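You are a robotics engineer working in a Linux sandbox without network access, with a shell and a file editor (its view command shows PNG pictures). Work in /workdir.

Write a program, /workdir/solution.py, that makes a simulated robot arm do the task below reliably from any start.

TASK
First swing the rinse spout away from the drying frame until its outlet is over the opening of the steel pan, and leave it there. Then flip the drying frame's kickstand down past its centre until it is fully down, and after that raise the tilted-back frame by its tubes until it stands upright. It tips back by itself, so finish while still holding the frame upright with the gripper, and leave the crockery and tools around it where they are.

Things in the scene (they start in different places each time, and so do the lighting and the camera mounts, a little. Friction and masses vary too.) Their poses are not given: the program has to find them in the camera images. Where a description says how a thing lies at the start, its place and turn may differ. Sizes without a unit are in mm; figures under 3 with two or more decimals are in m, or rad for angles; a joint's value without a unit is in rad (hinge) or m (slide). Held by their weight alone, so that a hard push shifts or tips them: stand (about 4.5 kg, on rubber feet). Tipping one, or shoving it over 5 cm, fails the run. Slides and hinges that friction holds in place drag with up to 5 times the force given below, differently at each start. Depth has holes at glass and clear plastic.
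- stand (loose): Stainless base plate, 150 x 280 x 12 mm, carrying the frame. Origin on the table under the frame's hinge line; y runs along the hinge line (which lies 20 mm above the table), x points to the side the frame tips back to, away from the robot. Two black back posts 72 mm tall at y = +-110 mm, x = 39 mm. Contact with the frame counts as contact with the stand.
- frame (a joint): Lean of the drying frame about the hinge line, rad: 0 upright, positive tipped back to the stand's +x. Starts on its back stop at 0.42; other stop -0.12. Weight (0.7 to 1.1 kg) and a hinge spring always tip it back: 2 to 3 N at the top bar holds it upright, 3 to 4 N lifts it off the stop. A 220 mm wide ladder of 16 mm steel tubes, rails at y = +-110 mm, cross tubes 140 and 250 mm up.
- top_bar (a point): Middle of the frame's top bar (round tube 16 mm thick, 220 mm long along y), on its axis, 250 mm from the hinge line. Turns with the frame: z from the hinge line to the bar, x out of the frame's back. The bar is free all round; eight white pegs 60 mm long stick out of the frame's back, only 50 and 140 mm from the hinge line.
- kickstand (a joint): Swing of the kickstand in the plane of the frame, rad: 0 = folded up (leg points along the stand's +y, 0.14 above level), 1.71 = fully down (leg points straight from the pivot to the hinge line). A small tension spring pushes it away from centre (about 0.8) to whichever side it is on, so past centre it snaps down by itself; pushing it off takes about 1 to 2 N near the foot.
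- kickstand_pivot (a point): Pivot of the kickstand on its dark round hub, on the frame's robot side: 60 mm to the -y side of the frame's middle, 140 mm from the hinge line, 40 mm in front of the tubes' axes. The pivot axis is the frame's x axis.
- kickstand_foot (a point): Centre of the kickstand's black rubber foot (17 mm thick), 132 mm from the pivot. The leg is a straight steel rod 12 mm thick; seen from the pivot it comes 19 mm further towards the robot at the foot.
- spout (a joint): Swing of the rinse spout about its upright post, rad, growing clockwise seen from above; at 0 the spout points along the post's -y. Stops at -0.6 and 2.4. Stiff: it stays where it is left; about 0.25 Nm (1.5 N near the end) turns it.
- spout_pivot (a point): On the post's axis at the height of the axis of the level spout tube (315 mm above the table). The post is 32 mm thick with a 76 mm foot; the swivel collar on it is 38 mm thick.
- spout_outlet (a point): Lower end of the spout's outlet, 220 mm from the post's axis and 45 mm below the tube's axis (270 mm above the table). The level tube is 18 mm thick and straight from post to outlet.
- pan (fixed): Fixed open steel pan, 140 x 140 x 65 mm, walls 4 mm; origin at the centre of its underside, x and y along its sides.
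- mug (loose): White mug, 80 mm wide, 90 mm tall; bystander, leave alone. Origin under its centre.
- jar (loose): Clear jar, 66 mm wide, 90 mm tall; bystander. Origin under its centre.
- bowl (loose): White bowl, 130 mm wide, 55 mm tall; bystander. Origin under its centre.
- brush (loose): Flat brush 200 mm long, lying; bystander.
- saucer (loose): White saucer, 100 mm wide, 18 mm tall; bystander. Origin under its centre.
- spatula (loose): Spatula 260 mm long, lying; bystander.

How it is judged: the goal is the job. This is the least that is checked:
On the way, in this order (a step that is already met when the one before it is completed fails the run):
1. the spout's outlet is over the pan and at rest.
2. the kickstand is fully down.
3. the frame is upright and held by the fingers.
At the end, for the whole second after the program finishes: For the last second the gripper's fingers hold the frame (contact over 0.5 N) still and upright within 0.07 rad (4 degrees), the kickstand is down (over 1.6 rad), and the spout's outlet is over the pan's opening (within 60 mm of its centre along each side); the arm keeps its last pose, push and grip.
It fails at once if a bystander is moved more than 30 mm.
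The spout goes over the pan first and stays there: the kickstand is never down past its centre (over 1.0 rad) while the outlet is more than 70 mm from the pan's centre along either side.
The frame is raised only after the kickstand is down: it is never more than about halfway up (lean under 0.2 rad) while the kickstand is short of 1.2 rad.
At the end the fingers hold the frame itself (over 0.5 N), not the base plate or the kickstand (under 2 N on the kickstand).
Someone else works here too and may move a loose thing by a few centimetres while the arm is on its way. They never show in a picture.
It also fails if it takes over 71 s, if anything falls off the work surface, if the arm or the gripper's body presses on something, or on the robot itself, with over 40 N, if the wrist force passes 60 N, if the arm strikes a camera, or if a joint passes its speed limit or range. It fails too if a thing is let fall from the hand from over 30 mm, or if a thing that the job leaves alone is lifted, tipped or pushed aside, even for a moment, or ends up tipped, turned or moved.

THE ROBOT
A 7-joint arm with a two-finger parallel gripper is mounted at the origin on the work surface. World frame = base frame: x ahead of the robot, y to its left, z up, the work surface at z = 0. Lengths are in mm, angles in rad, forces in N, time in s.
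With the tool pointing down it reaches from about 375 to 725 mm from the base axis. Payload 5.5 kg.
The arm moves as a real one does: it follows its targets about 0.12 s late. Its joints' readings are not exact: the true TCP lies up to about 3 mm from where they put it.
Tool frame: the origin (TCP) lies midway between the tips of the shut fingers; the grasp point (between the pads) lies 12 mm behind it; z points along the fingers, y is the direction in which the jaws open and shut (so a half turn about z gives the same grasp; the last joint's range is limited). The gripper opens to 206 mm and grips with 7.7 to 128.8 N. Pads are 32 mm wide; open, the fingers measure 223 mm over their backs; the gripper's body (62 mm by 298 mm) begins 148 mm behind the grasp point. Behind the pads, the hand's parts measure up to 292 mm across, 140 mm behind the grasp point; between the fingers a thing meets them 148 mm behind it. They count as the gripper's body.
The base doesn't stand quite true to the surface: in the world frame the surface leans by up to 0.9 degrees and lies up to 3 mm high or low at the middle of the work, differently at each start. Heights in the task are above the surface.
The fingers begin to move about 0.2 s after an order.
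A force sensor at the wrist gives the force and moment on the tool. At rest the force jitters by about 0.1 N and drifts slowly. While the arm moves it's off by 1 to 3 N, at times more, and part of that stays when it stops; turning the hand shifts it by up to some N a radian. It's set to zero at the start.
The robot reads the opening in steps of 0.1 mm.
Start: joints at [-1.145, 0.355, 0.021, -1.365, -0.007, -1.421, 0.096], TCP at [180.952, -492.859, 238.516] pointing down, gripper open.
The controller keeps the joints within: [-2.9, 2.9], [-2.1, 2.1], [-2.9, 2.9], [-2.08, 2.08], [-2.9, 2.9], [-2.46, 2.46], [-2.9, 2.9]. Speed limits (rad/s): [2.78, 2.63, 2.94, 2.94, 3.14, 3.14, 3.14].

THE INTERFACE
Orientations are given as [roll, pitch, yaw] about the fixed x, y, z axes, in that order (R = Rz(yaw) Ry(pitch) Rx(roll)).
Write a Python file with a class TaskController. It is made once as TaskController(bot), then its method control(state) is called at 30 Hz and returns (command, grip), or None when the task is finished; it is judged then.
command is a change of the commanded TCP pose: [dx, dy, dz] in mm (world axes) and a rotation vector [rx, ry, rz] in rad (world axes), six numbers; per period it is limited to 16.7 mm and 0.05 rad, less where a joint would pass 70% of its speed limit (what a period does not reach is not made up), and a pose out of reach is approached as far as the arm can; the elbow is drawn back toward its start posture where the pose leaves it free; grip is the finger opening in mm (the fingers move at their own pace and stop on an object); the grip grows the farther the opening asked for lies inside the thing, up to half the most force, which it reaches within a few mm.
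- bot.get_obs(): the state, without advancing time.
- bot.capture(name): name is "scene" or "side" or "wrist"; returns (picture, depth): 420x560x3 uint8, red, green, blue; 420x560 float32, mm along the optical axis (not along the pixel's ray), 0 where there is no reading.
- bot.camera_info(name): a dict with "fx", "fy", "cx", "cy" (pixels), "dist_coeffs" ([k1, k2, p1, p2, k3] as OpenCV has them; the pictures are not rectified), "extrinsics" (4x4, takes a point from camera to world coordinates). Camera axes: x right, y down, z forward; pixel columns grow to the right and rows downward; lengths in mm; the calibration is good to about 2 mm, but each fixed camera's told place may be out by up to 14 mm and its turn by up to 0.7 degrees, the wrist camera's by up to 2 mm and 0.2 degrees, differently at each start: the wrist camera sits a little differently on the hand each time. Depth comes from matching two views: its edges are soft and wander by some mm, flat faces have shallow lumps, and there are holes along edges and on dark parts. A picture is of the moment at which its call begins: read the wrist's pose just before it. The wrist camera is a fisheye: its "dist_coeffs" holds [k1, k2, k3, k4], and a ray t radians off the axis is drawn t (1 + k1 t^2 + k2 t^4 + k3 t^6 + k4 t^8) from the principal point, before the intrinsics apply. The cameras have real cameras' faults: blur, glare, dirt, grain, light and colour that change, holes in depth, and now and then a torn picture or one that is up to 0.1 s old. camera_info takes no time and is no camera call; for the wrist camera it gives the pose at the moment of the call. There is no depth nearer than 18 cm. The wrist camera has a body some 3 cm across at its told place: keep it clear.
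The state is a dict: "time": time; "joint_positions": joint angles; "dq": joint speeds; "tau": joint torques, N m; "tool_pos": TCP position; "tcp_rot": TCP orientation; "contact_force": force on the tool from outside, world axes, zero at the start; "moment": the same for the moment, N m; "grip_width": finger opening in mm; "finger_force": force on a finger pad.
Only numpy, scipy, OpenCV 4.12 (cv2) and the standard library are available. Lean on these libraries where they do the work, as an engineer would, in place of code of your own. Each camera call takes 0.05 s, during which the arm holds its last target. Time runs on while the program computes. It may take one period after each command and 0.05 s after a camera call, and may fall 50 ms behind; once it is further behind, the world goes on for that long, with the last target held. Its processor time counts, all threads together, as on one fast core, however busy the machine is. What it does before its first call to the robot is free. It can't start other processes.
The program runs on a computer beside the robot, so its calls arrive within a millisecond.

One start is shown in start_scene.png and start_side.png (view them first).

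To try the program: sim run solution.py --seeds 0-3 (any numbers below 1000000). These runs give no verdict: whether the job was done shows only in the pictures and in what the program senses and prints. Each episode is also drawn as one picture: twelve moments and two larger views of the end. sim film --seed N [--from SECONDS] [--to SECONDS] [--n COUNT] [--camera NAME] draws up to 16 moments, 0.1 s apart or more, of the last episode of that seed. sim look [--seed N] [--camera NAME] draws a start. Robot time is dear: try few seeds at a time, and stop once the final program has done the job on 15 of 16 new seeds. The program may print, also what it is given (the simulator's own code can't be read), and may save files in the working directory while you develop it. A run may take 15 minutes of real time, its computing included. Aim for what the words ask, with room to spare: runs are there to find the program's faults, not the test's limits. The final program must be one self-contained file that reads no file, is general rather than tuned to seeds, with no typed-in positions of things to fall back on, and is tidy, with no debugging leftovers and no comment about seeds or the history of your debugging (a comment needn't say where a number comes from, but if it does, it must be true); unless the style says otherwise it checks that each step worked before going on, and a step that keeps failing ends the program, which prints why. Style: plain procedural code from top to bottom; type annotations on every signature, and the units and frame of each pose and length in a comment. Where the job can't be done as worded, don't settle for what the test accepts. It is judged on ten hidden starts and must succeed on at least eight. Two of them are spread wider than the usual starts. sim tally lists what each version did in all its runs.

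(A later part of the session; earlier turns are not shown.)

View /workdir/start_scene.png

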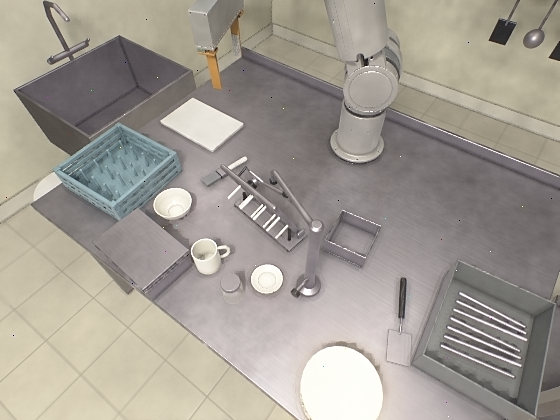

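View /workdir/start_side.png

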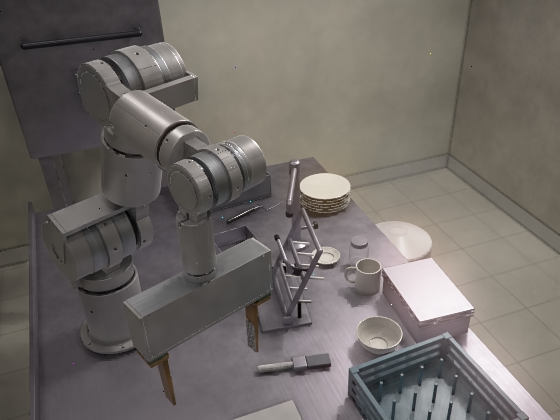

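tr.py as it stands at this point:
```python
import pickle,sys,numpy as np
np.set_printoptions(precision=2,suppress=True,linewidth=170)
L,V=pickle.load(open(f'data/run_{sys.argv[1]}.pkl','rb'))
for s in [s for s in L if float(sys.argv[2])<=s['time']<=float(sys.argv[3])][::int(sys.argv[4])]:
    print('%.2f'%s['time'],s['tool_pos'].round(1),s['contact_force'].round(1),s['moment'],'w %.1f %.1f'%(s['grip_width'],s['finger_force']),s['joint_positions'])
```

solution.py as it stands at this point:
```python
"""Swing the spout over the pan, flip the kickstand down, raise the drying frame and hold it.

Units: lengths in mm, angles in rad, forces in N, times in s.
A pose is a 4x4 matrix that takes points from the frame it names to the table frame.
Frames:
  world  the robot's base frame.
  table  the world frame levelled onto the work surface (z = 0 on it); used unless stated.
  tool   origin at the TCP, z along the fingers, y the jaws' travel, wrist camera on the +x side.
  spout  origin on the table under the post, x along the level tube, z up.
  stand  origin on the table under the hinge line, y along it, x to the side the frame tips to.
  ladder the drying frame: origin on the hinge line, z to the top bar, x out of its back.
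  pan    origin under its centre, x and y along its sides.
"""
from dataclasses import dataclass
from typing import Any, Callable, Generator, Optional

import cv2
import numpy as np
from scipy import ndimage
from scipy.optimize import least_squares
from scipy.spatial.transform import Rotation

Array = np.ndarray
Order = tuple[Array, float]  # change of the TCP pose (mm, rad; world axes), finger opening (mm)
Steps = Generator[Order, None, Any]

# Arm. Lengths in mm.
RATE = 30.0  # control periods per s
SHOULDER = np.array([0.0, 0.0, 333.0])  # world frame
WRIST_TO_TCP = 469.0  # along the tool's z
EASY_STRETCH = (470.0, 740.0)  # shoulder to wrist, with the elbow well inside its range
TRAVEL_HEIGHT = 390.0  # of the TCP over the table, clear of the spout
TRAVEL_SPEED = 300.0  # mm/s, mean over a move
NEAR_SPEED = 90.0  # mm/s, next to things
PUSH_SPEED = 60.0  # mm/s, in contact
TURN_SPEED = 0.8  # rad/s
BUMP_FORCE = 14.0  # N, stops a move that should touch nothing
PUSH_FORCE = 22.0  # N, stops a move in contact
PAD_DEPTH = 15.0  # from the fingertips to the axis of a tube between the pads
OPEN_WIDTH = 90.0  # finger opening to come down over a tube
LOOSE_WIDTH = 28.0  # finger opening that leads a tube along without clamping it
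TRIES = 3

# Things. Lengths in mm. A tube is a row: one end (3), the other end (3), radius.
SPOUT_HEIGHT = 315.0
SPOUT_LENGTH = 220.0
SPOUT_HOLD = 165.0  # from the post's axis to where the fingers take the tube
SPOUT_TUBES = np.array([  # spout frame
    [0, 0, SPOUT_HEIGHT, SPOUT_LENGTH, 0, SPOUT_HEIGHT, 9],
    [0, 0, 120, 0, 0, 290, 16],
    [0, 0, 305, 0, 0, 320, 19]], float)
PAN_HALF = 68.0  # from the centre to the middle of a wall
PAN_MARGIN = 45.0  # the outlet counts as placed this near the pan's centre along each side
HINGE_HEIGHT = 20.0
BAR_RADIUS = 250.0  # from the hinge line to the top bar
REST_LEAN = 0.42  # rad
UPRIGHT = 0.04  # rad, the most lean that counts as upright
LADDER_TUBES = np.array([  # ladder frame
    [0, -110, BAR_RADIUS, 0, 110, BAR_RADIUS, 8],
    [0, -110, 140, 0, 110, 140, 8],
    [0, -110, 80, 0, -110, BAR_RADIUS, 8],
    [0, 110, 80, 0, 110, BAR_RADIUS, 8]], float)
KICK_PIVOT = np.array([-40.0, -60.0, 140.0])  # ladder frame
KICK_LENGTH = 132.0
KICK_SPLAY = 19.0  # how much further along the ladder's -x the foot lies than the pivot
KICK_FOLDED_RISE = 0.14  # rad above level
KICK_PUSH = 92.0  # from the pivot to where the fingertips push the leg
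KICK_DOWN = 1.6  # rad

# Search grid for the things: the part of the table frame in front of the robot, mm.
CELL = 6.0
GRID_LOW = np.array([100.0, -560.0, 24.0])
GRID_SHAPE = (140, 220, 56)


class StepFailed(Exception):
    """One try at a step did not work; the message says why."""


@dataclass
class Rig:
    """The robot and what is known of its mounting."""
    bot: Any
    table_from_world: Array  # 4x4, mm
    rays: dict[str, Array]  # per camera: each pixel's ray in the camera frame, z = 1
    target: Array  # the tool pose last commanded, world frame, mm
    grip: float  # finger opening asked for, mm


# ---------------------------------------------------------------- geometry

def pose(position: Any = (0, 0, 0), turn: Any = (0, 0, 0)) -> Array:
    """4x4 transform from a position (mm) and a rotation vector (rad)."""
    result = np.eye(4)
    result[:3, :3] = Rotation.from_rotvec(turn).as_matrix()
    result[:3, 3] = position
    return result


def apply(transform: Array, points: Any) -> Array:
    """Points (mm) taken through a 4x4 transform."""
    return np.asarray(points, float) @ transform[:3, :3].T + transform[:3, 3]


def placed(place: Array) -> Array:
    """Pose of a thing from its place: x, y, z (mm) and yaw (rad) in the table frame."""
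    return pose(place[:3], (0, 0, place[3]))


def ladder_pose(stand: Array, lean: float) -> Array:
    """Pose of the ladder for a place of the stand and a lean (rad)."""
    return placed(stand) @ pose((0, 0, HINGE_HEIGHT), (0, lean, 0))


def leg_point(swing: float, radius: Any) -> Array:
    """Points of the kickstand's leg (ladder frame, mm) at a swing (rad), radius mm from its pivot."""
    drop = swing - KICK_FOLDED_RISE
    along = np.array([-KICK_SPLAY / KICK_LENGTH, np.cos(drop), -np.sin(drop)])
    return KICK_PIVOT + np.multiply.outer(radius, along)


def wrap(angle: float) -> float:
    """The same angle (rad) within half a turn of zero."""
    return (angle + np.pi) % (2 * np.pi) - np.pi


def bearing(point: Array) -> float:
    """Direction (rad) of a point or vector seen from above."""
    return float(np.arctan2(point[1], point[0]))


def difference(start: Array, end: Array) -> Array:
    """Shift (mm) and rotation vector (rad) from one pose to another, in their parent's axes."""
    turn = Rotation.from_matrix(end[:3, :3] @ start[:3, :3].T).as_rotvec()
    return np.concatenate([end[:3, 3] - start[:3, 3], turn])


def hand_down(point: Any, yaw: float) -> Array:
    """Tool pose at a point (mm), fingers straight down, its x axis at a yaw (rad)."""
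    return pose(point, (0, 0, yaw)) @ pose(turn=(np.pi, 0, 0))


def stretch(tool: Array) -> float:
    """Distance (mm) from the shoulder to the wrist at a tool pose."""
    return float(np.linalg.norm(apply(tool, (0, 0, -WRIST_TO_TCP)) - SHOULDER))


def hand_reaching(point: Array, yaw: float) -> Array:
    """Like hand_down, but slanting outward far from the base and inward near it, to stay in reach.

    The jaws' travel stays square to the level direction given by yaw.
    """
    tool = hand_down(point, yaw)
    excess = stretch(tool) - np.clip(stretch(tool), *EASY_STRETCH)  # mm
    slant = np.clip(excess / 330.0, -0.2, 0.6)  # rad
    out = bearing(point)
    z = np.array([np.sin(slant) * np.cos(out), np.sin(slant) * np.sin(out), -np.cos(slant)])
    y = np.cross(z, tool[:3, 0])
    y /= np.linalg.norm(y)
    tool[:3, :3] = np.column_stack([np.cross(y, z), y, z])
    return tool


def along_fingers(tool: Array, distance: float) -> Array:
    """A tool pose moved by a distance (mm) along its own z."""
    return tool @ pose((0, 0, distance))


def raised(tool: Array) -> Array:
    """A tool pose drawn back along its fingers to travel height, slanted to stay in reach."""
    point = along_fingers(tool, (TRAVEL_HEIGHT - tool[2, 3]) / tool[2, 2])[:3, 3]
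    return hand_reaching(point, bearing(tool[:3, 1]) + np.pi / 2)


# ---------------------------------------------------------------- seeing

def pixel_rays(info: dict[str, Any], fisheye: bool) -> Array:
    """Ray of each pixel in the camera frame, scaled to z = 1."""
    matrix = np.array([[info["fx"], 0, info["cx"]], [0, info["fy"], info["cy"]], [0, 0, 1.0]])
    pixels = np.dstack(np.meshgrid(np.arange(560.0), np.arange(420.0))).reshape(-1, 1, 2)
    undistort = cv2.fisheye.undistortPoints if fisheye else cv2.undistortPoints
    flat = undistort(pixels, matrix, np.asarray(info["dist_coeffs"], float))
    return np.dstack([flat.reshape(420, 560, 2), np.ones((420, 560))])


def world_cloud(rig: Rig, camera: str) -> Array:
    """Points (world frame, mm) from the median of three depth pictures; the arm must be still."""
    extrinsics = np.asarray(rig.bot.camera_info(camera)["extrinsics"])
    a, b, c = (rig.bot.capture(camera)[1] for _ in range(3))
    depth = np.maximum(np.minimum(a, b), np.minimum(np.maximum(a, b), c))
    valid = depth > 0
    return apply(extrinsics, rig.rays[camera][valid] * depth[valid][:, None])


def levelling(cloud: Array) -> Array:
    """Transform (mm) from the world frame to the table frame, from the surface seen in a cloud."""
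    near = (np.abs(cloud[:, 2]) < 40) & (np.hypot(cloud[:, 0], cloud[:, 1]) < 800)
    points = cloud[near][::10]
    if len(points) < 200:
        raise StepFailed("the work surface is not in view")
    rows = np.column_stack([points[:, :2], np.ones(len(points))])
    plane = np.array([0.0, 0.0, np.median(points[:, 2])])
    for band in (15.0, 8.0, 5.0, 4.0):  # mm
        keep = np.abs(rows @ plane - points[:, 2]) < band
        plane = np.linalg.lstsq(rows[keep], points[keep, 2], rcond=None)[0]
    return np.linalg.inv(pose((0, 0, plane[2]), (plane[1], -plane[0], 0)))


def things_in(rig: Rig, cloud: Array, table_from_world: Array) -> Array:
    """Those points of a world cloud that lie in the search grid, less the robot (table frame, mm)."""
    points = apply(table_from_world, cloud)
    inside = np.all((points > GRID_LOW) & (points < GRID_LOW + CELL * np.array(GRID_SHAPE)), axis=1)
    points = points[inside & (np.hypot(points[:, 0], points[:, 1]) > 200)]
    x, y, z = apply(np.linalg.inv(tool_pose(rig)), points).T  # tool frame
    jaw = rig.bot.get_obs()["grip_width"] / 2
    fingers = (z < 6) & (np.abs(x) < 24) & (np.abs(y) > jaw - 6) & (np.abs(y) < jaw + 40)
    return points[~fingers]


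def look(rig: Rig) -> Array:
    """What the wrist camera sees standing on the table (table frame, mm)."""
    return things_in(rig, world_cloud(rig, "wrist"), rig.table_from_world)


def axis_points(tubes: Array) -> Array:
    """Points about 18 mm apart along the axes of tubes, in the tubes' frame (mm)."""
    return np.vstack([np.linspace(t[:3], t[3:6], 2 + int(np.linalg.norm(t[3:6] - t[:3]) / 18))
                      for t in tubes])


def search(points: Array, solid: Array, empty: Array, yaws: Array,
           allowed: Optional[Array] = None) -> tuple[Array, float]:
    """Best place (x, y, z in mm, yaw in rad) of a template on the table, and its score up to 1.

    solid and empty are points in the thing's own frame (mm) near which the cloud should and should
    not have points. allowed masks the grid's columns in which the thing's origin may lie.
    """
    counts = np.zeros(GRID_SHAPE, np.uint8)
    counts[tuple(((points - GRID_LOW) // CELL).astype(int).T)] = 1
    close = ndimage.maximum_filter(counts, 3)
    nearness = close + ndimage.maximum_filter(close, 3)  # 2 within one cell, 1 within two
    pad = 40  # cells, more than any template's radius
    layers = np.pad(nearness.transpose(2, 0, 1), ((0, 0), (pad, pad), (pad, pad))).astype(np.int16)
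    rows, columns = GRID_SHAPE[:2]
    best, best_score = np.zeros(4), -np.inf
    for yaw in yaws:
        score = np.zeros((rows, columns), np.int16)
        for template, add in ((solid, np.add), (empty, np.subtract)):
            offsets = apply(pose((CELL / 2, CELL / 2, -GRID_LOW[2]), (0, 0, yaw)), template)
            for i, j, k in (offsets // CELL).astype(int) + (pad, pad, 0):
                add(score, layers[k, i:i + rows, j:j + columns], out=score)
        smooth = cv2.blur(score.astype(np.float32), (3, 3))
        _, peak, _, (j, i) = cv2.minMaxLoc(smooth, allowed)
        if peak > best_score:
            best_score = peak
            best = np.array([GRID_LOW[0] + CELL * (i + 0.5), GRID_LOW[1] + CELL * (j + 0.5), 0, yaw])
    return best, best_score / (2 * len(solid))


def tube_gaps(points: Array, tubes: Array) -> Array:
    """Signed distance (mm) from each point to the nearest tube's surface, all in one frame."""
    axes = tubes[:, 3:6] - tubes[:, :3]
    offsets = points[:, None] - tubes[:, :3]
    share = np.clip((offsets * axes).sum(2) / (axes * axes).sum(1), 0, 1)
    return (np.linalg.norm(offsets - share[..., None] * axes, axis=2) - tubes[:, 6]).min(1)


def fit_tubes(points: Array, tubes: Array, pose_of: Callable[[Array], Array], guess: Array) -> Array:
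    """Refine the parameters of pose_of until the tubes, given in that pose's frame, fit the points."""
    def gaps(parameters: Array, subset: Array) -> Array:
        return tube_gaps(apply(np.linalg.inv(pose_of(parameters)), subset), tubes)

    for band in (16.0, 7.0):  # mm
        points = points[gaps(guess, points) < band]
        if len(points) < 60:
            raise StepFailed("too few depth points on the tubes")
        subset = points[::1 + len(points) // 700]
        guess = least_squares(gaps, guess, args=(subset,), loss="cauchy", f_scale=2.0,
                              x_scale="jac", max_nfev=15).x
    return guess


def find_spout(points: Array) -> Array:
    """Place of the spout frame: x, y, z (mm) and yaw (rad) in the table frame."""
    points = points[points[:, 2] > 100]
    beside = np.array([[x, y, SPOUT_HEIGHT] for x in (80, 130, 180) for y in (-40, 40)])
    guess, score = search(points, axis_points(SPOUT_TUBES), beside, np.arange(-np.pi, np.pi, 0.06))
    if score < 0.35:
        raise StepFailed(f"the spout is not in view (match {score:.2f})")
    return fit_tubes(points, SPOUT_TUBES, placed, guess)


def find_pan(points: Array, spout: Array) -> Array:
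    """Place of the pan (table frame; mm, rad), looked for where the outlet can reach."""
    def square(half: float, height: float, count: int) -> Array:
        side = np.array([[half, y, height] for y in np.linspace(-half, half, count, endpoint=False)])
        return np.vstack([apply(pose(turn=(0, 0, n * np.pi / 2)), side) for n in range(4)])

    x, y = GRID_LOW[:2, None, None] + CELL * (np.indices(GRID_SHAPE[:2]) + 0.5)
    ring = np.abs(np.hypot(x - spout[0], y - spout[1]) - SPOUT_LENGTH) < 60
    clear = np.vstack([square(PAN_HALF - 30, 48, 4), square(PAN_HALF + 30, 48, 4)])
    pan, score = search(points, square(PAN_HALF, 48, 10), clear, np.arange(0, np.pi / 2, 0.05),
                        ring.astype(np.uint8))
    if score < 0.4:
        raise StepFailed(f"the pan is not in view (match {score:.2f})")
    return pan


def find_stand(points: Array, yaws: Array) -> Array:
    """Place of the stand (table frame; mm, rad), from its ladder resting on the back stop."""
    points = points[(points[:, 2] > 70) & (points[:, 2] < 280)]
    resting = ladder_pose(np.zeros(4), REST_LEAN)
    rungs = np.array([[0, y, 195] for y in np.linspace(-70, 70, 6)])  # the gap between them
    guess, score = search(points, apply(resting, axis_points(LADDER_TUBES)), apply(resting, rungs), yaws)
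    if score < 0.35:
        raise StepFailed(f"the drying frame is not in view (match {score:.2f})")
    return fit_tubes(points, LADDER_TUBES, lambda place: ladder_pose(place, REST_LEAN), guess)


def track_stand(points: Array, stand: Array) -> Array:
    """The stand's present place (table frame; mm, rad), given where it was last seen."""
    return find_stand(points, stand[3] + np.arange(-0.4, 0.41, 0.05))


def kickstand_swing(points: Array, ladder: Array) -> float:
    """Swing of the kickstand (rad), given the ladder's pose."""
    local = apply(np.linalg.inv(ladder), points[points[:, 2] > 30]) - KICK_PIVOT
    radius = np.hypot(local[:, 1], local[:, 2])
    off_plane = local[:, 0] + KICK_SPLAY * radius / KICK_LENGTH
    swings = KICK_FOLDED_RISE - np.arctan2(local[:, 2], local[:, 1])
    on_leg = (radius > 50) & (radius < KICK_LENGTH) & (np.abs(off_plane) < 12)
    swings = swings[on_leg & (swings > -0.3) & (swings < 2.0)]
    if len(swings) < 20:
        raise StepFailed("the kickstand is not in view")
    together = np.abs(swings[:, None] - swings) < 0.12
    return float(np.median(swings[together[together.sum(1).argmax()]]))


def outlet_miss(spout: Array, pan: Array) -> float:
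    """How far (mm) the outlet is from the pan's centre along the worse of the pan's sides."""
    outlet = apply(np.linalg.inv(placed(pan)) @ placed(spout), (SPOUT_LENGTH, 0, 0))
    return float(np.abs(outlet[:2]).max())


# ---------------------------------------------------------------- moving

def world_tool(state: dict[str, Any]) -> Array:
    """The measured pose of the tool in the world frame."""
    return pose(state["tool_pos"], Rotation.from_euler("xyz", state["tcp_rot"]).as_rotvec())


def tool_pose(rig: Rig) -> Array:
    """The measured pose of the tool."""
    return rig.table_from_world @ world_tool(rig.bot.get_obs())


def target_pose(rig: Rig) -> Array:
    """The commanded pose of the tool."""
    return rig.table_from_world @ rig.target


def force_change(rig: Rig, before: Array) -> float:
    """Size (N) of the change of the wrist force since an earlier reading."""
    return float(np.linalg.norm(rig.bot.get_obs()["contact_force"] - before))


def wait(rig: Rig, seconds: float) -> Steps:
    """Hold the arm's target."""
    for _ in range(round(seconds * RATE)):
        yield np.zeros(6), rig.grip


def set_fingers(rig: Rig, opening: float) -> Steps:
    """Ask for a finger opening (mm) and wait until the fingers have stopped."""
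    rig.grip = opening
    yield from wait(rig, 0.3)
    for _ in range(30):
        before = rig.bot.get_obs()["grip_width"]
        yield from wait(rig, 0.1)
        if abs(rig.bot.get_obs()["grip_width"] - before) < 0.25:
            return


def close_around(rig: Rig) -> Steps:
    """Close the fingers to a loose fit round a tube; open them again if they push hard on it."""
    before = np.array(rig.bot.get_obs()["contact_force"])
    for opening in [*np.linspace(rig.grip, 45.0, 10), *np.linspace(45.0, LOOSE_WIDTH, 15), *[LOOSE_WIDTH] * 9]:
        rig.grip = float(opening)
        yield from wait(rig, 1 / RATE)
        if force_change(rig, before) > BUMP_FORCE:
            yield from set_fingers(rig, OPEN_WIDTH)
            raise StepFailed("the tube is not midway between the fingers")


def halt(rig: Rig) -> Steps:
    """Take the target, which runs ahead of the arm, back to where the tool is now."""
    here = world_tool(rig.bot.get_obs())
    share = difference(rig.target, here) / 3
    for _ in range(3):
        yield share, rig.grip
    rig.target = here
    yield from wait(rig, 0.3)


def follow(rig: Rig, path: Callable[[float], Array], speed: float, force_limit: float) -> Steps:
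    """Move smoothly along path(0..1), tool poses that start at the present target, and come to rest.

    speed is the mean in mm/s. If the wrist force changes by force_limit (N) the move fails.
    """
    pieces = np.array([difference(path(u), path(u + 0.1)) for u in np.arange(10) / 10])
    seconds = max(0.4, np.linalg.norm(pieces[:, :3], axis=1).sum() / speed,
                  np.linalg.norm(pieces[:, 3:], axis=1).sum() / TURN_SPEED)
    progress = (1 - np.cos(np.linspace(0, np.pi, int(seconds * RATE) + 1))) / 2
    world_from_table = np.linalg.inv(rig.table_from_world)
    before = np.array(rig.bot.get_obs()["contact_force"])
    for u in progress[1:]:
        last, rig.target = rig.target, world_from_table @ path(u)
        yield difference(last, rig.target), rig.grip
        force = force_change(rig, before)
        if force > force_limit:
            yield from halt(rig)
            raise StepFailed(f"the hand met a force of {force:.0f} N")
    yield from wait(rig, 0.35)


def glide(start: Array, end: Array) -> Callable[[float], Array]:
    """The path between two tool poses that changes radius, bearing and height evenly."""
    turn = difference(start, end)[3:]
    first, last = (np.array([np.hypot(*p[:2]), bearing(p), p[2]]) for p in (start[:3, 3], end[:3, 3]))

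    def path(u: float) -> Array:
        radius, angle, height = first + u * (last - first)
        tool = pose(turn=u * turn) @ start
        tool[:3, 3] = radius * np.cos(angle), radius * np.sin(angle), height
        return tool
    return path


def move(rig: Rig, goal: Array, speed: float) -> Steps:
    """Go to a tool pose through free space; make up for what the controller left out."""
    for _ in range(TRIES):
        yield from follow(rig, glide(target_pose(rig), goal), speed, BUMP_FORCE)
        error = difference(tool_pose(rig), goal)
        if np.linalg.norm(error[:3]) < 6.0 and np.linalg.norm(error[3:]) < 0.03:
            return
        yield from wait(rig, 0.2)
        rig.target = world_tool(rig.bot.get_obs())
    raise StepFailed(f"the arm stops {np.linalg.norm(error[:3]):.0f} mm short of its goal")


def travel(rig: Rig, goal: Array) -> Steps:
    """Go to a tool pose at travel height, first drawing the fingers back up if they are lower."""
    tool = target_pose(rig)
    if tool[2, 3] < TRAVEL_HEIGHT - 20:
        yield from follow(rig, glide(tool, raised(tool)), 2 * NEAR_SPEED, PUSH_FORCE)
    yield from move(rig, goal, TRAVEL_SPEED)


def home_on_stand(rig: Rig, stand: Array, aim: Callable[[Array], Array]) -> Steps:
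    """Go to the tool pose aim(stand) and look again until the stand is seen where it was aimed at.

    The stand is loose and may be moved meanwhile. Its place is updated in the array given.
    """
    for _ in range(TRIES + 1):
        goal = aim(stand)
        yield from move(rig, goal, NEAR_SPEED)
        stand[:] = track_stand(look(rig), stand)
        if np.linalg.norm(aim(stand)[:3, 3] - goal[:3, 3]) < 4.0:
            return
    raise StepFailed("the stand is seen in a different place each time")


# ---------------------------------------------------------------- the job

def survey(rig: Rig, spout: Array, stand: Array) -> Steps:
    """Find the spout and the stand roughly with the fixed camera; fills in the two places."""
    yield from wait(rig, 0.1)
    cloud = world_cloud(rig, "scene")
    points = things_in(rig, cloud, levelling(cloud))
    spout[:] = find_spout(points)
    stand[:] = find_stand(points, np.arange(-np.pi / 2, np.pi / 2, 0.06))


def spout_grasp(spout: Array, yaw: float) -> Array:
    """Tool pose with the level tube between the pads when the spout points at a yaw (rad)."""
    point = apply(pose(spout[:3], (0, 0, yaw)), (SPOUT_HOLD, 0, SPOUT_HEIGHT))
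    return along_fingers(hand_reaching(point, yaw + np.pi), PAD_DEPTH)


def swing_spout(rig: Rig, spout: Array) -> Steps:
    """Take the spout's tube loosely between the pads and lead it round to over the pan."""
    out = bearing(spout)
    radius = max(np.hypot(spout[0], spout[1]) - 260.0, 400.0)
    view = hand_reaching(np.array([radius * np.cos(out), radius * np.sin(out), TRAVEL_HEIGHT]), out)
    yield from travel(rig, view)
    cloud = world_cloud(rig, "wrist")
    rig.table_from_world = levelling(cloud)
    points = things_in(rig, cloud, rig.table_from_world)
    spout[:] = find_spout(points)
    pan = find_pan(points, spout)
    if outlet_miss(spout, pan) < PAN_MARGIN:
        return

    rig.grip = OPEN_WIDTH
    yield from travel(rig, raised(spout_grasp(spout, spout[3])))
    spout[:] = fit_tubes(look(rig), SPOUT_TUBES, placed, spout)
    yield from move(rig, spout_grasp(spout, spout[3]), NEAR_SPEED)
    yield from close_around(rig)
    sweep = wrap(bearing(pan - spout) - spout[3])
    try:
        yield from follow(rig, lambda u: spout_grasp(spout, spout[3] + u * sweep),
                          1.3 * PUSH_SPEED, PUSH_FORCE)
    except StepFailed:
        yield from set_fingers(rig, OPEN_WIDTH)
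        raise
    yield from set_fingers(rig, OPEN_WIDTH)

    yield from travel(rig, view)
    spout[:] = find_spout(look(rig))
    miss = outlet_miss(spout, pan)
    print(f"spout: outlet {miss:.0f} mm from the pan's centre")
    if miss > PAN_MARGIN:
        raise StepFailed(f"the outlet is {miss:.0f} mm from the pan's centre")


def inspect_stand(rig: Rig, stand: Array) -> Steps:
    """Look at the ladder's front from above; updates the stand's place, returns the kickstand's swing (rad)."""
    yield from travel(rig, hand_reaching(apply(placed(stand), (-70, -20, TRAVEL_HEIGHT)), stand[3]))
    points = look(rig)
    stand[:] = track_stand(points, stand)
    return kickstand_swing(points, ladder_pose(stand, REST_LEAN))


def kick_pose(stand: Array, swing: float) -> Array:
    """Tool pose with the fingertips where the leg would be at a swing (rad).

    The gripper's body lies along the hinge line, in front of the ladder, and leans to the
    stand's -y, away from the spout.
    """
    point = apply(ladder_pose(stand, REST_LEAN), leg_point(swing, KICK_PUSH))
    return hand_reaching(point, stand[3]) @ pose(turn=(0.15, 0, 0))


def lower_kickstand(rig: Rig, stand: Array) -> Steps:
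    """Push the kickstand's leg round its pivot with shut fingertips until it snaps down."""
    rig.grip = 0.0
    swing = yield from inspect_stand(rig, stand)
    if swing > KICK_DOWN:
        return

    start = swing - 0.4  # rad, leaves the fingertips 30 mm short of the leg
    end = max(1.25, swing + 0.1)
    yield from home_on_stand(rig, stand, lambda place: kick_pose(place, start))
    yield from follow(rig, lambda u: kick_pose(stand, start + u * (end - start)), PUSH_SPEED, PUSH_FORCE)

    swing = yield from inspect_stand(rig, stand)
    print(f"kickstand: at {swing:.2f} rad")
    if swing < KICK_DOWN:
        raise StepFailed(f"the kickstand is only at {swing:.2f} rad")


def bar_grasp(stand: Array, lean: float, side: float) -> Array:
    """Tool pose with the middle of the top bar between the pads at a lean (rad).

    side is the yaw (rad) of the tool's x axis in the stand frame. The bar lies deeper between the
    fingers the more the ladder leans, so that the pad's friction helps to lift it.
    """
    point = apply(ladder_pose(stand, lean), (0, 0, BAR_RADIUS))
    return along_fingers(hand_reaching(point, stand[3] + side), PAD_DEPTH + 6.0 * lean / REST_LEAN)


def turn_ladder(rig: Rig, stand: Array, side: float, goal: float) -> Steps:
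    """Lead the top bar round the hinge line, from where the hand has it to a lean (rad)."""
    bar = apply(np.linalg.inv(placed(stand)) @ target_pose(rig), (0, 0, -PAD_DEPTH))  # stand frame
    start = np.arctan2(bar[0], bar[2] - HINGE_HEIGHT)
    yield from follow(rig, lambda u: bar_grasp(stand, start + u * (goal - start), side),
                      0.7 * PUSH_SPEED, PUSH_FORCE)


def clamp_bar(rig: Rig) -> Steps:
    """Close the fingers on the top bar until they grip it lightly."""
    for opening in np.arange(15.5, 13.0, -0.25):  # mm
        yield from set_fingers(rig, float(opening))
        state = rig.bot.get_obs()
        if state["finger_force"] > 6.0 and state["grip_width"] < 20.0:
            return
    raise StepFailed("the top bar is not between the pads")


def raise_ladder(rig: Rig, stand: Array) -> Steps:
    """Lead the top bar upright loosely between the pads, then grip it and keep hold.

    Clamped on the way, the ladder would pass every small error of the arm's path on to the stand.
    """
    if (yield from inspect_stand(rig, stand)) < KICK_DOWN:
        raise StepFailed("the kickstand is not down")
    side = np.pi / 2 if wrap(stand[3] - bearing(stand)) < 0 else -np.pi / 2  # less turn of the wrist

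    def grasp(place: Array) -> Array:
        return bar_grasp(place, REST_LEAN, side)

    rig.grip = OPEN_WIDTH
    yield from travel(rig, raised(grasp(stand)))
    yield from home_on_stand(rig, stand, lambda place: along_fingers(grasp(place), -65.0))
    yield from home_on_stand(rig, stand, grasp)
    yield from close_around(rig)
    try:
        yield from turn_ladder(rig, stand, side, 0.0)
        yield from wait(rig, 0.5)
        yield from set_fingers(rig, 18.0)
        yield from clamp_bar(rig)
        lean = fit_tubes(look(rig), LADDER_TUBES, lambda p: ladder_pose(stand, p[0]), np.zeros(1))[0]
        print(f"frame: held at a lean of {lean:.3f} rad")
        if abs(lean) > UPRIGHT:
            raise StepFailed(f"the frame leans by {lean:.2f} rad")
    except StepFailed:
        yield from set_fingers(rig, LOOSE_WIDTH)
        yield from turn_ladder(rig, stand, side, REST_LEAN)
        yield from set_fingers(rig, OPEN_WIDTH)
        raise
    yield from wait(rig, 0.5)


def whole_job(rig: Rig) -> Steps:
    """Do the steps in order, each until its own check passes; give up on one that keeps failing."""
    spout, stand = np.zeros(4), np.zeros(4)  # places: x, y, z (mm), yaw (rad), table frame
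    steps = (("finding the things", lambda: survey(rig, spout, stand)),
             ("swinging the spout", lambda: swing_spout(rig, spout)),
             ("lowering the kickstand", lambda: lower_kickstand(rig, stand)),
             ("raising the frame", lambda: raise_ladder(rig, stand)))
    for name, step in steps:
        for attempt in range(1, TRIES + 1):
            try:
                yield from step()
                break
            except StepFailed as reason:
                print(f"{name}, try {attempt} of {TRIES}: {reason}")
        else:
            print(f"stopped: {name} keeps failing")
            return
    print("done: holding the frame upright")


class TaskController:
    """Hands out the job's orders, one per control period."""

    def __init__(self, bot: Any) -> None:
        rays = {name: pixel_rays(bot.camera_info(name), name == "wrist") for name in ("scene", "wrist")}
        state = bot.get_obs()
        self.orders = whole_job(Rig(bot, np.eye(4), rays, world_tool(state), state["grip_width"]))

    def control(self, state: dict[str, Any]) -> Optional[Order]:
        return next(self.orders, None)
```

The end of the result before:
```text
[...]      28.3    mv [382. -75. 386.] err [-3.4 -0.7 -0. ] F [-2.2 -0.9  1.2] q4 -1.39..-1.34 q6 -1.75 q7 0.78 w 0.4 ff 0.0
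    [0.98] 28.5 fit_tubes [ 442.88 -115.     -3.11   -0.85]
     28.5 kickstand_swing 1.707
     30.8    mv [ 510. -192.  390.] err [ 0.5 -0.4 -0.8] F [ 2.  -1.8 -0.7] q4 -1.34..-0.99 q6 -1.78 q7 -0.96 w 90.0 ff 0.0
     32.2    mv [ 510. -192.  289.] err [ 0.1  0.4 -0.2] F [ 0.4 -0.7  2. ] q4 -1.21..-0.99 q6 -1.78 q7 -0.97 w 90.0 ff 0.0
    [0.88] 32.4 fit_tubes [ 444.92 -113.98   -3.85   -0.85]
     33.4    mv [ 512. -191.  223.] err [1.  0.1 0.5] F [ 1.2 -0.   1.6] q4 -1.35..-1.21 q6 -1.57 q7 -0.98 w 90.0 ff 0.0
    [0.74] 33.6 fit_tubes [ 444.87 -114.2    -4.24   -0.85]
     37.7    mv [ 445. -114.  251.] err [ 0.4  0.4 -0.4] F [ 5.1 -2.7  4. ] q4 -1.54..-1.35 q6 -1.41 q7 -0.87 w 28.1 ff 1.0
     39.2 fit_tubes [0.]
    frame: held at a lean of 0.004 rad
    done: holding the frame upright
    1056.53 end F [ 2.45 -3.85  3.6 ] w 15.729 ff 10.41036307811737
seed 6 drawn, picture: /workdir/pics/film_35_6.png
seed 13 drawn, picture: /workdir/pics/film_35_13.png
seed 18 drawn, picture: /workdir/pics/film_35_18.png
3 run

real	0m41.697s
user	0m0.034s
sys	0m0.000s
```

```bash
cd /workdir; python3 tr.py 1056.53 21.2 25.6 3; sim film --seed 18 --from 21.3 --to 25.2 --n 16 --camera wrist
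```

View /workdir/pics/film_35_18.png

```text
21.30 [ 442.2 -141.7  219.9] [ 0.1 -0.4  0.1] [-0.24  0.3  -0.  ] w 0.4 0.0 [-0.18  0.21 -0.2  -1.62  0.19 -1.24  0.42]
21.40 [ 443.  -142.1  219.9] [ 0.3 -1.2 -0.1] [-0.28  0.29 -0.02] w 0.4 0.0 [-0.18  0.21 -0.2  -1.62  0.19 -1.24  0.42]
21.50 [ 443.5 -141.2  218.8] [ 0.  -0.6  0. ] [-0.23  0.28 -0.01] w 0.4 0.0 [-0.18  0.21 -0.2  -1.62  0.19 -1.23  0.42]
21.60 [ 443.9 -139.7  217.2] [ 0.2 -0.7  0. ] [-0.23  0.3   0.  ] w 0.4 0.0 [-0.18  0.21 -0.19 -1.63  0.19 -1.23  0.42]
21.70 [ 444.2 -138.1  214.8] [ 0.1 -0.3  0.3] [-0.21  0.28 -0.01] w 0.4 0.0 [-0.18  0.21 -0.18 -1.64  0.19 -1.22  0.43]
21.80 [ 444.5 -136.6  211.6] [ 0.7 -0.7  0.2] [-0.22  0.28 -0.02] w 0.4 0.0 [-0.18  0.21 -0.18 -1.65  0.18 -1.21  0.43]
21.90 [ 444.6 -134.9  207.4] [ 0.1 -1.2  0.2] [-0.28  0.3  -0.01] w 0.4 0.0 [-0.18  0.21 -0.17 -1.66  0.18 -1.2   0.44]
22.00 [ 444.9 -131.8  202.3] [ 0.1 -1.2 -0.4] [-0.25  0.29 -0.01] w 0.4 0.0 [-0.18  0.21 -0.17 -1.67  0.18 -1.18  0.45]
22.10 [ 445.2 -127.5  196.5] [ 0.4 -0.7 -0. ] [-0.22  0.28 -0.01] w 0.4 0.0 [-0.17  0.21 -0.17 -1.69  0.18 -1.16  0.45]
22.20 [ 445.  -123.2  189.9] [ 0.3 -1.1  0.2] [-0.22  0.28 -0.01] w 0.4 0.0 [-0.17  0.21 -0.16 -1.71  0.18 -1.14  0.46]
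22.30 [ 443.9 -119.7  182.7] [ 0.3 -0.4 -0.4] [-0.21  0.28  0.  ] w 0.4 0.0 [-0.16  0.21 -0.16 -1.73  0.18 -1.12  0.46]
22.40 [ 442.5 -117.   175.2] [1.6 2.5 3.5] [ 0.46 -0.27  0.06] w 0.4 1.5 [-0.16  0.21 -0.16 -1.75  0.18 -1.1   0.46]
22.50 [ 439.9 -114.9  167.1] [1.6 1.8 2.3] [ 0.43 -0.18  0.06] w 0.4 1.2 [-0.15  0.21 -0.16 -1.77  0.18 -1.07  0.46]
22.60 [ 436.3 -112.8  158.5] [ 0.3 -0.9  1.6] [-0.29  0.25 -0.04] w 0.4 0.6 [-0.15  0.21 -0.16 -1.8   0.19 -1.05  0.46]
22.70 [ 432.  -110.5  149.3] [-0.  -0.3 -0.4] [-0.26  0.3  -0.02] w 0.4 0.1 [-0.15  0.21 -0.16 -1.82  0.19 -1.02  0.46]
22.80 [ 427.7 -108.6  140.4] [ 0.3 -0.5  0.2] [-0.21  0.29 -0.01] w 0.4 0.0 [-0.15  0.21 -0.16 -1.85  0.19 -1.    0.45]
22.90 [ 423.1 -107.2  132.4] [ 0.4  0.1 -0.1] [-0.19  0.27 -0.01] w 0.4 0.0 [-0.15  0.21 -0.16 -1.87  0.2  -0.97  0.44]
23.00 [ 417.8 -107.5  125.4] [ 0.3 -0.   0. ] [-0.21  0.28 -0.02] w 0.4 0.0 [-0.15  0.21 -0.16 -1.89  0.2  -0.95  0.43]
23.10 [ 412.1 -108.9  119.2] [ 0.9  0.1 -1. ] [-0.2   0.29 -0.01] w 0.4 0.0 [-0.15  0.21 -0.17 -1.91  0.21 -0.94  0.41]
23.20 [ 406.4 -111.3  113.7] [-0.1 -0.5 -0.5] [-0.23  0.31 -0.02] w 0.4 0.0 [-0.16  0.21 -0.17 -1.93  0.21 -0.92  0.4 ]
23.30 [ 401.  -114.1  109. ] [ 0.  -0.7 -0.7] [-0.24  0.31 -0.01] w 0.4 0.0 [-0.16  0.21 -0.18 -1.95  0.22 -0.91  0.38]
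23.40 [ 396.1 -116.8  105.2] [-0.3 -0.5 -0.4] [-0.24  0.31 -0.  ] w 0.4 0.0 [-0.17  0.21 -0.18 -1.96  0.22 -0.89  0.37]
23.50 [ 391.7 -119.2  102.2] [-0.6 -0.1  0. ] [-0.2   0.19  0.01] w 0.4 0.3 [-0.18  0.21 -0.19 -1.97  0.23 -0.89  0.36]
23.60 [ 389.6 -120.6  100.4] [12.   7.4 14.5] [ 2.16 -3.75  0.15] w 0.4 7.7 [-0.18  0.22 -0.19 -1.97  0.23 -0.88  0.35]
23.70 [ 389.2 -121.8   98.7] [12.4 16.  24.4] [ 4.87 -4.22  0.51] w 0.4 12.7 [-0.19  0.22 -0.19 -1.97  0.23 -0.88  0.34]
23.80 [ 389.4 -122.    98.5] [12.4 12.7 19.8] [ 3.8  -3.99  0.36] w 0.4 10.6 [-0.19  0.22 -0.19 -1.97  0.23 -0.88  0.34]
23.90 [ 389.7 -122.    98.5] [10.  13.4 19.5] [ 3.94 -3.35  0.4 ] w 0.4 10.2 [-0.19  0.22 -0.19 -1.97  0.23 -0.88  0.34]
24.00 [ 389.9 -122.    98.5] [10.4 13.3 19.6] [ 3.95 -3.34  0.41] w 0.4 10.2 [-0.19  0.22 -0.19 -1.97  0.23 -0.88  0.34]
24.10 [ 389.9 -122.1   98.5] [10.2 13.2 19.6] [ 3.91 -3.42  0.39] w 0.4 10.2 [-0.19  0.22 -0.19 -1.97  0.23 -0.88  0.34]
24.20 [ 390.1 -122.    98.9] [ 9.3 12.  12. ] [ 3.55 -2.75  0.38] w 0.4 8.9 [-0.19  0.22 -0.19 -1.97  0.23 -0.88  0.34]
24.30 [ 388.4 -121.2  102.5] [ 8.3  6.1 -6.4] [ 1.54 -1.84  0.1 ] w 0.4 4.0 [-0.19  0.22 -0.19 -1.97  0.23 -0.9   0.35]
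24.40 [ 387.3 -122.   106.3] [-3.8 10.8 12.6] [3.24 0.59 0.5 ] w 0.4 5.4 [-0.18  0.21 -0.19 -1.96  0.22 -0.91  0.36]
24.50 [ 390.7 -122.   103.4] [3.5 4.6 9.2] [ 1.52 -0.93  0.21] w 0.4 4.1 [-0.18  0.22 -0.19 -1.97  0.23 -0.89  0.35]
24.60 [ 391.1 -121.9  101.6] [5.2 4.5 8.7] [ 1.39 -1.62  0.15] w 0.4 4.5 [-0.18  0.22 -0.19 -1.97  0.23 -0.89  0.35]
24.70 [ 391.2 -121.9  101.5] [5.3 4.3 8.1] [ 1.34 -1.56  0.13] w 0.4 4.4 [-0.18  0.22 -0.19 -1.97  0.23 -0.89  0.35]
24.80 [ 391.2 -121.9  101.5] [5.4 4.4 8.1] [ 1.33 -1.59  0.14] w 0.4 4.4 [-0.18  0.22 -0.19 -1.97  0.23 -0.89  0.35]
24.90 [ 390.3 -121.5  102.4] [15.   4.  -4.5] [ 0.93 -3.46 -0.02] w 0.4 4.8 [-0.18  0.22 -0.19 -1.97  0.23 -0.89  0.35]
25.00 [ 385.2 -122.   109.1] [ 3.   4.1 -2. ] [ 0.26 -0.07  0.  ] w 0.4 0.0 [-0.18  0.21 -0.19 -1.95  0.22 -0.92  0.37]
25.10 [ 382.  -124.8  122.8] [ 0.2 -1.2 -1.3] [-0.27  0.3  -0.01] w 0.4 0.0 [-0.18  0.19 -0.2  -1.93  0.2  -0.97  0.39]
25.20 [ 380.5 -127.1  141.9] [ 0.4 -0.9 -0.9] [-0.23  0.24 -0.02] w 0.4 0.0 [-0.17  0.17 -0.2  -1.9   0.18 -1.02  0.42]
25.30 [ 378.4 -129.7  164.6] [ 0.8 -0.  -0.9] [-0.18  0.21 -0.  ] w 0.4 0.0 [-0.16  0.14 -0.2  -1.86  0.16 -1.09  0.44]
25.40 [ 375.1 -133.6  190. ] [-0.6 -0.1 -1. ] [-0.21  0.21 -0.  ] w 0.4 0.0 [-0.16  0.12 -0.2  -1.81  0.13 -1.16  0.47]
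25.50 [ 371.6 -137.3  217.5] [ 0.2 -1.  -0.5] [-0.18  0.2  -0.02] w 0.4 0.0 [-0.15  0.09 -0.2  -1.76  0.11 -1.24  0.49]
25.60 [ 369.  -139.8  245.8] [-0.3 -1.5 -0.2] [-0.16  0.16 -0.  ] w 0.4 0.0 [-0.15  0.08 -0.19 -1.7   0.09 -1.32  0.51]
picture: /workdir/pics/part_1_18.png
```

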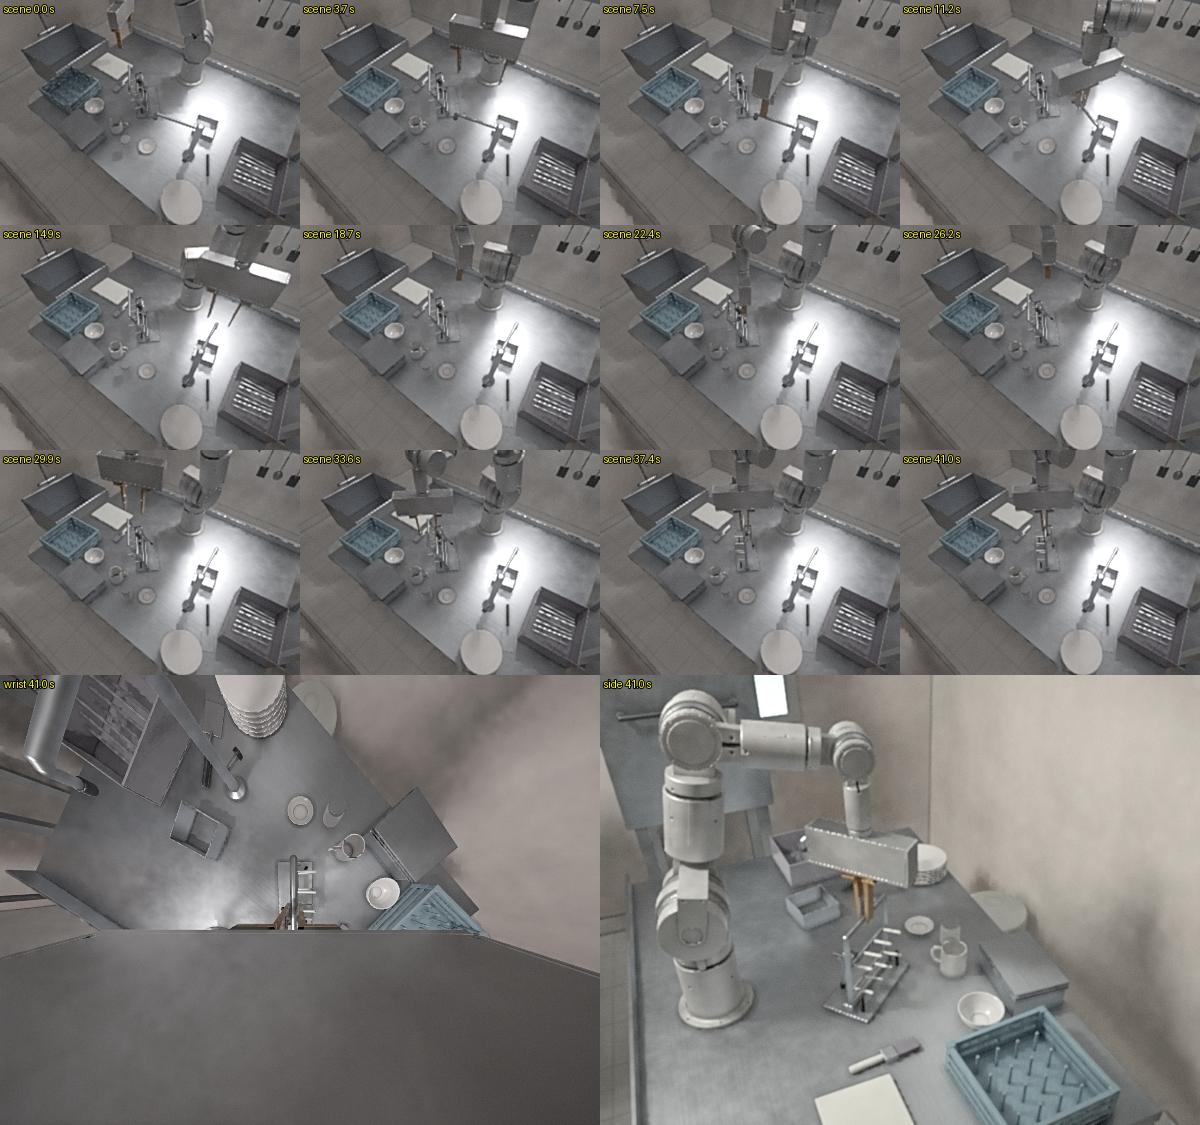

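```bash
cd /workdir; cat > ed3.py <<'E'
exec(open('ed.py').read().split('rep("EASY')[0])
between("PUSH_SPEED = 60.0","PAD_DEPTH",'''PUSH_SPEED = 40.0  # mm/s, in contact with the stand's parts
TRAVEL_FORCE = 16.0  # N, stops a fast move
TOUCH_FORCE = 11.0  # N, stops a slow move that should meet little or nothing
PUSH_FORCE = 22.0  # N, stops the turning of the spout or the ladder
''')
between("def halt(","def glide(",'''def aim_at(rig: Rig, tool: Array) -> Steps:
    """Spend one period moving the target to a tool pose close to it."""
    last, rig.target = rig.target, np.linalg.inv(rig.table_from_world) @ tool
    yield difference(last, rig.target), rig.grip


def follow(rig: Rig, path: Callable[[float], Array], speed: float, force_limit: float) -> Steps:
    """Move smoothly along path(0..1), tool poses that start at the present target, and come to rest.

    speed is the mean in mm/s. If the wrist force changes by force_limit (N), the hand backs off
    along the path and the move fails.
    """
    pieces = np.array([difference(path(u), path(u + 0.1)) for u in np.arange(10) / 10])
    seconds = max(0.4, np.linalg.norm(pieces[:, :3], axis=1).sum() / speed,
                  np.linalg.norm(pieces[:, 3:], axis=1).sum() / TURN_SPEED)
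    progress = (1 - np.cos(np.linspace(0, np.pi, int(seconds * RATE) + 1))) / 2
    before = np.array(rig.bot.get_obs()["contact_force"])
    for index in range(1, len(progress)):
        yield from aim_at(rig, path(progress[index]))
        force = force_change(rig, before)
        if force > force_limit:
            for u in progress[:index][::-2][:8]:
                yield from aim_at(rig, path(u))
            yield from wait(rig, 0.35)
            raise StepFailed(f"the hand met a force of {force:.0f} N")
    yield from wait(rig, 0.35)


''')
rep("if force_change(rig, before) > BUMP_FORCE:","if force_change(rig, before) > TOUCH_FORCE:")
rep("def move(rig: Rig, goal: Array, speed: float) -> Steps:","def move(rig: Rig, goal: Array, speed: float = NEAR_SPEED, force_limit: float = TOUCH_FORCE) -> Steps:")
rep("speed, BUMP_FORCE)","speed, force_limit)")
rep("2 * NEAR_SPEED, PUSH_FORCE)","2 * NEAR_SPEED, TRAVEL_FORCE)")
rep("move(rig, goal, TRAVEL_SPEED)","move(rig, goal, TRAVEL_SPEED, TRAVEL_FORCE)")
rep("move(rig, goal, NEAR_SPEED)","move(rig, goal)")
rep("move(rig, spout_grasp(spout, spout[3]), NEAR_SPEED)","move(rig, spout_grasp(spout, spout[3]))")
rep("""u * sweep),
                          1.3 * PUSH_SPEED, PUSH_FORCE)""","u * sweep), NEAR_SPEED, PUSH_FORCE)")
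rep("""side),
                      0.7 * PUSH_SPEED, PUSH_FORCE)""","side), PUSH_SPEED, PUSH_FORCE)")
rep("NEAR_SPEED = 90.0","NEAR_SPEED = 80.0")
rep("TRIES = 3","SAME_PLACE = 4.0  # two sightings closer than this mean that a thing has not moved\nTRIES = 3")
rep("goal[:3, 3]) < 4.0","goal[:3, 3]) < SAME_PLACE")
between("    start = swing - 0.4","\n    swing = yield from inspect_stand(rig, stand)\n    print",'''    # Swings (rad) along the fingertips' arc. The leg runs about 0.15 ahead of them.
    start, midway, end = swing - 0.18, swing + 0.4, max(1.0, swing + 0.45)
    yield from home_on_stand(rig, stand, lambda place: kick_pose(place, start))
    yield from push_leg(rig, stand, start, midway)
    if np.linalg.norm((track_stand(look(rig), stand) - stand)[:2]) > 2 * SAME_PLACE:
        raise StepFailed("the stand has been moved during the push")
    yield from push_leg(rig, stand, midway, end)
''')
rep("def lower_kickstand",'''def push_leg(rig: Rig, stand: Array, start: float, end: float) -> Steps:
    """Lead the fingertips round the kickstand's pivot from one swing (rad) to another."""
    yield from follow(rig, lambda u: kick_pose(stand, start + u * (end - start)), PUSH_SPEED, TOUCH_FORCE)


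def lower_kickstand''')
open('solution.py','w').write(s)
E
python3 ed3.py; cat solution.py tail.py > dbg.py; sim run dbg.py --seeds 18,19,16,22 > o.txt; grep -vE "mv|fit_tubes|find_pan" o.txt; sed -n '/^seed 18: /,/^seed 19: /p' o.txt | grep -E "mv|fit" | sed -n 13,40p
```

```text
seed 18: stopped at 0.40 s: the program stopped with an error, or used up its computing time (0.4 s, 0.15 s of it while the program computed)
  peaks (forces smoothed over 0.04 s; joint_speed as a share of its limit): {'wrist_N': 0.04, 'joint_speed': 0.0}
  printed:
    Traceback (most recent call last):
      File "/workdir/dbg.py", line 679, in follow
        try: yield from _f0(rig,path,speed,lim)
             ^^^^^^^^^^^^^^^^^^^^^^^^^^^^^^^^^^
      File "/workdir/dbg.py", line 410, in follow
        np.linalg.norm(pieces[:, 3:], axis=1).sum() / TURN_SPEED)
                                                      ^^^^^^^^^^
    NameError: name 'TURN_SPEED' is not defined. Did you mean: 'PUSH_SPEED'?
    
    During handling of the above exception, another exception occurred:
    
    Traceback (most recent call last):
      File "/workdir/dbg.py", line 687, in control
        _LOG.append(st); r=super().control(st)
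                           ~~~~~~~~~~~~~~~^^^^
      File "/workdir/dbg.py", line 657, in control
        return next(self.orders, None)
      File "/workdir/dbg.py", line 638, in whole_job
        yield from step()
      File "/workdir/dbg.py", line 493, in swing_spout
        yield from travel(rig, view)
      File "/workdir/dbg.py", line 453, in travel
        yield from follow(rig, glide(tool, raised(tool)), 2 * NEAR_SPEED, TRAVEL_FORCE)
      File "/workdir/dbg.py", line 682, in follow
    numpy.exceptions.AxisError: axis 1 is out of bounds for array of dimension 1
seed 19: stopped at 0.46 s: the program stopped with an error, or used up its computing time (0.46 s, 0.21 s of it while the program computed)
  peaks (forces smoothed over 0.04 s; joint_speed as a share of its limit): {'wrist_N': 0.04, 'joint_speed': 0.0}
  printed:
    Traceback (most recent call last):
      File "/workdir/dbg.py", line 679, in follow
        try: yield from _f0(rig,path,speed,lim)
             ^^^^^^^^^^^^^^^^^^^^^^^^^^^^^^^^^^
      File "/workdir/dbg.py", line 410, in follow
        np.linalg.norm(pieces[:, 3:], axis=1).sum() / TURN_SPEED)
                                                      ^^^^^^^^^^
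    NameError: name 'TURN_SPEED' is not defined. Did you mean: 'PUSH_SPEED'?
    
    During handling of the above exception, another exception occurred:
    
    Traceback (most recent call last):
      File "/workdir/dbg.py", line 687, in control
        _LOG.append(st); r=super().control(st)
                           ~~~~~~~~~~~~~~~^^^^
      File "/workdir/dbg.py", line 657, in control
        return next(self.orders, None)
      File "/workdir/dbg.py", line 638, in whole_job
        yield from step()
      File "/workdir/dbg.py", line 493, in swing_spout
        yield from travel(rig, view)
      File "/workdir/dbg.py", line 453, in travel
        yield from follow(rig, glide(tool, raised(tool)), 2 * NEAR_SPEED, TRAVEL_FORCE)
      File "/workdir/dbg.py", line 682, in follow
    numpy.exceptions.AxisError: axis 1 is out of bounds for array of dimension 1
seed 16: stopped at 0.42 s: the program stopped with an error, or used up its computing time (0.42 s, 0.17 s of it while the program computed)
  peaks (forces smoothed over 0.04 s; joint_speed as a share of its limit): {'wrist_N': 0.13, 'joint_speed': 0.0}
  printed:
    Traceback (most recent call last):
      File "/workdir/dbg.py", line 679, in follow
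        try: yield from _f0(rig,path,speed,lim)
             ^^^^^^^^^^^^^^^^^^^^^^^^^^^^^^^^^^
      File "/workdir/dbg.py", line 410, in follow
        np.linalg.norm(pieces[:, 3:], axis=1).sum() / TURN_SPEED)
                                                      ^^^^^^^^^^
    NameError: name 'TURN_SPEED' is not defined. Did you mean: 'PUSH_SPEED'?
    
    During handling of the above exception, another exception occurred:
    
    Traceback (most recent call last):
      File "/workdir/dbg.py", line 687, in control
        _LOG.append(st); r=super().control(st)
                           ~~~~~~~~~~~~~~~^^^^
      File "/workdir/dbg.py", line 657, in control
        return next(self.orders, None)
      File "/workdir/dbg.py", line 638, in whole_job
        yield from step()
      File "/workdir/dbg.py", line 493, in swing_spout
        yield from travel(rig, view)
      File "/workdir/dbg.py", line 453, in travel
        yield from follow(rig, glide(tool, raised(tool)), 2 * NEAR_SPEED, TRAVEL_FORCE)
      File "/workdir/dbg.py", line 682, in follow
    numpy.exceptions.AxisError: axis 1 is out of bounds for array of dimension 1
seed 22: stopped at 0.41 s: the program stopped with an error, or used up its computing time (0.41 s, 0.16 s of it while the program computed)
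  peaks (forces smoothed over 0.04 s; joint_speed as a share of its limit): {'wrist_N': 0.03, 'joint_speed': 0.0}
  printed:
    Traceback (most recent call last):
      File "/workdir/dbg.py", line 679, in follow
        try: yield from _f0(rig,path,speed,lim)
             ^^^^^^^^^^^^^^^^^^^^^^^^^^^^^^^^^^
      File "/workdir/dbg.py", line 410, in follow
        np.linalg.norm(pieces[:, 3:], axis=1).sum() / TURN_SPEED)
                                                      ^^^^^^^^^^
    NameError: name 'TURN_SPEED' is not defined. Did you mean: 'PUSH_SPEED'?
    
    During handling of the above exception, another exception occurred:
    
    Traceback (most recent call last):
      File "/workdir/dbg.py", line 687, in control
        _LOG.append(st); r=super().control(st)
                           ~~~~~~~~~~~~~~~^^^^
      File "/workdir/dbg.py", line 657, in control
        return next(self.orders, None)
      File "/workdir/dbg.py", line 638, in whole_job
        yield from step()
      File "/workdir/dbg.py", line 493, in swing_spout
        yield from travel(rig, view)
      File "/workdir/dbg.py", line 453, in travel
        yield from follow(rig, glide(tool, raised(tool)), 2 * NEAR_SPEED, TRAVEL_FORCE)
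      File "/workdir/dbg.py", line 682, in follow
    numpy.exceptions.AxisError: axis 1 is out of bounds for array of dimension 1
4 run
```

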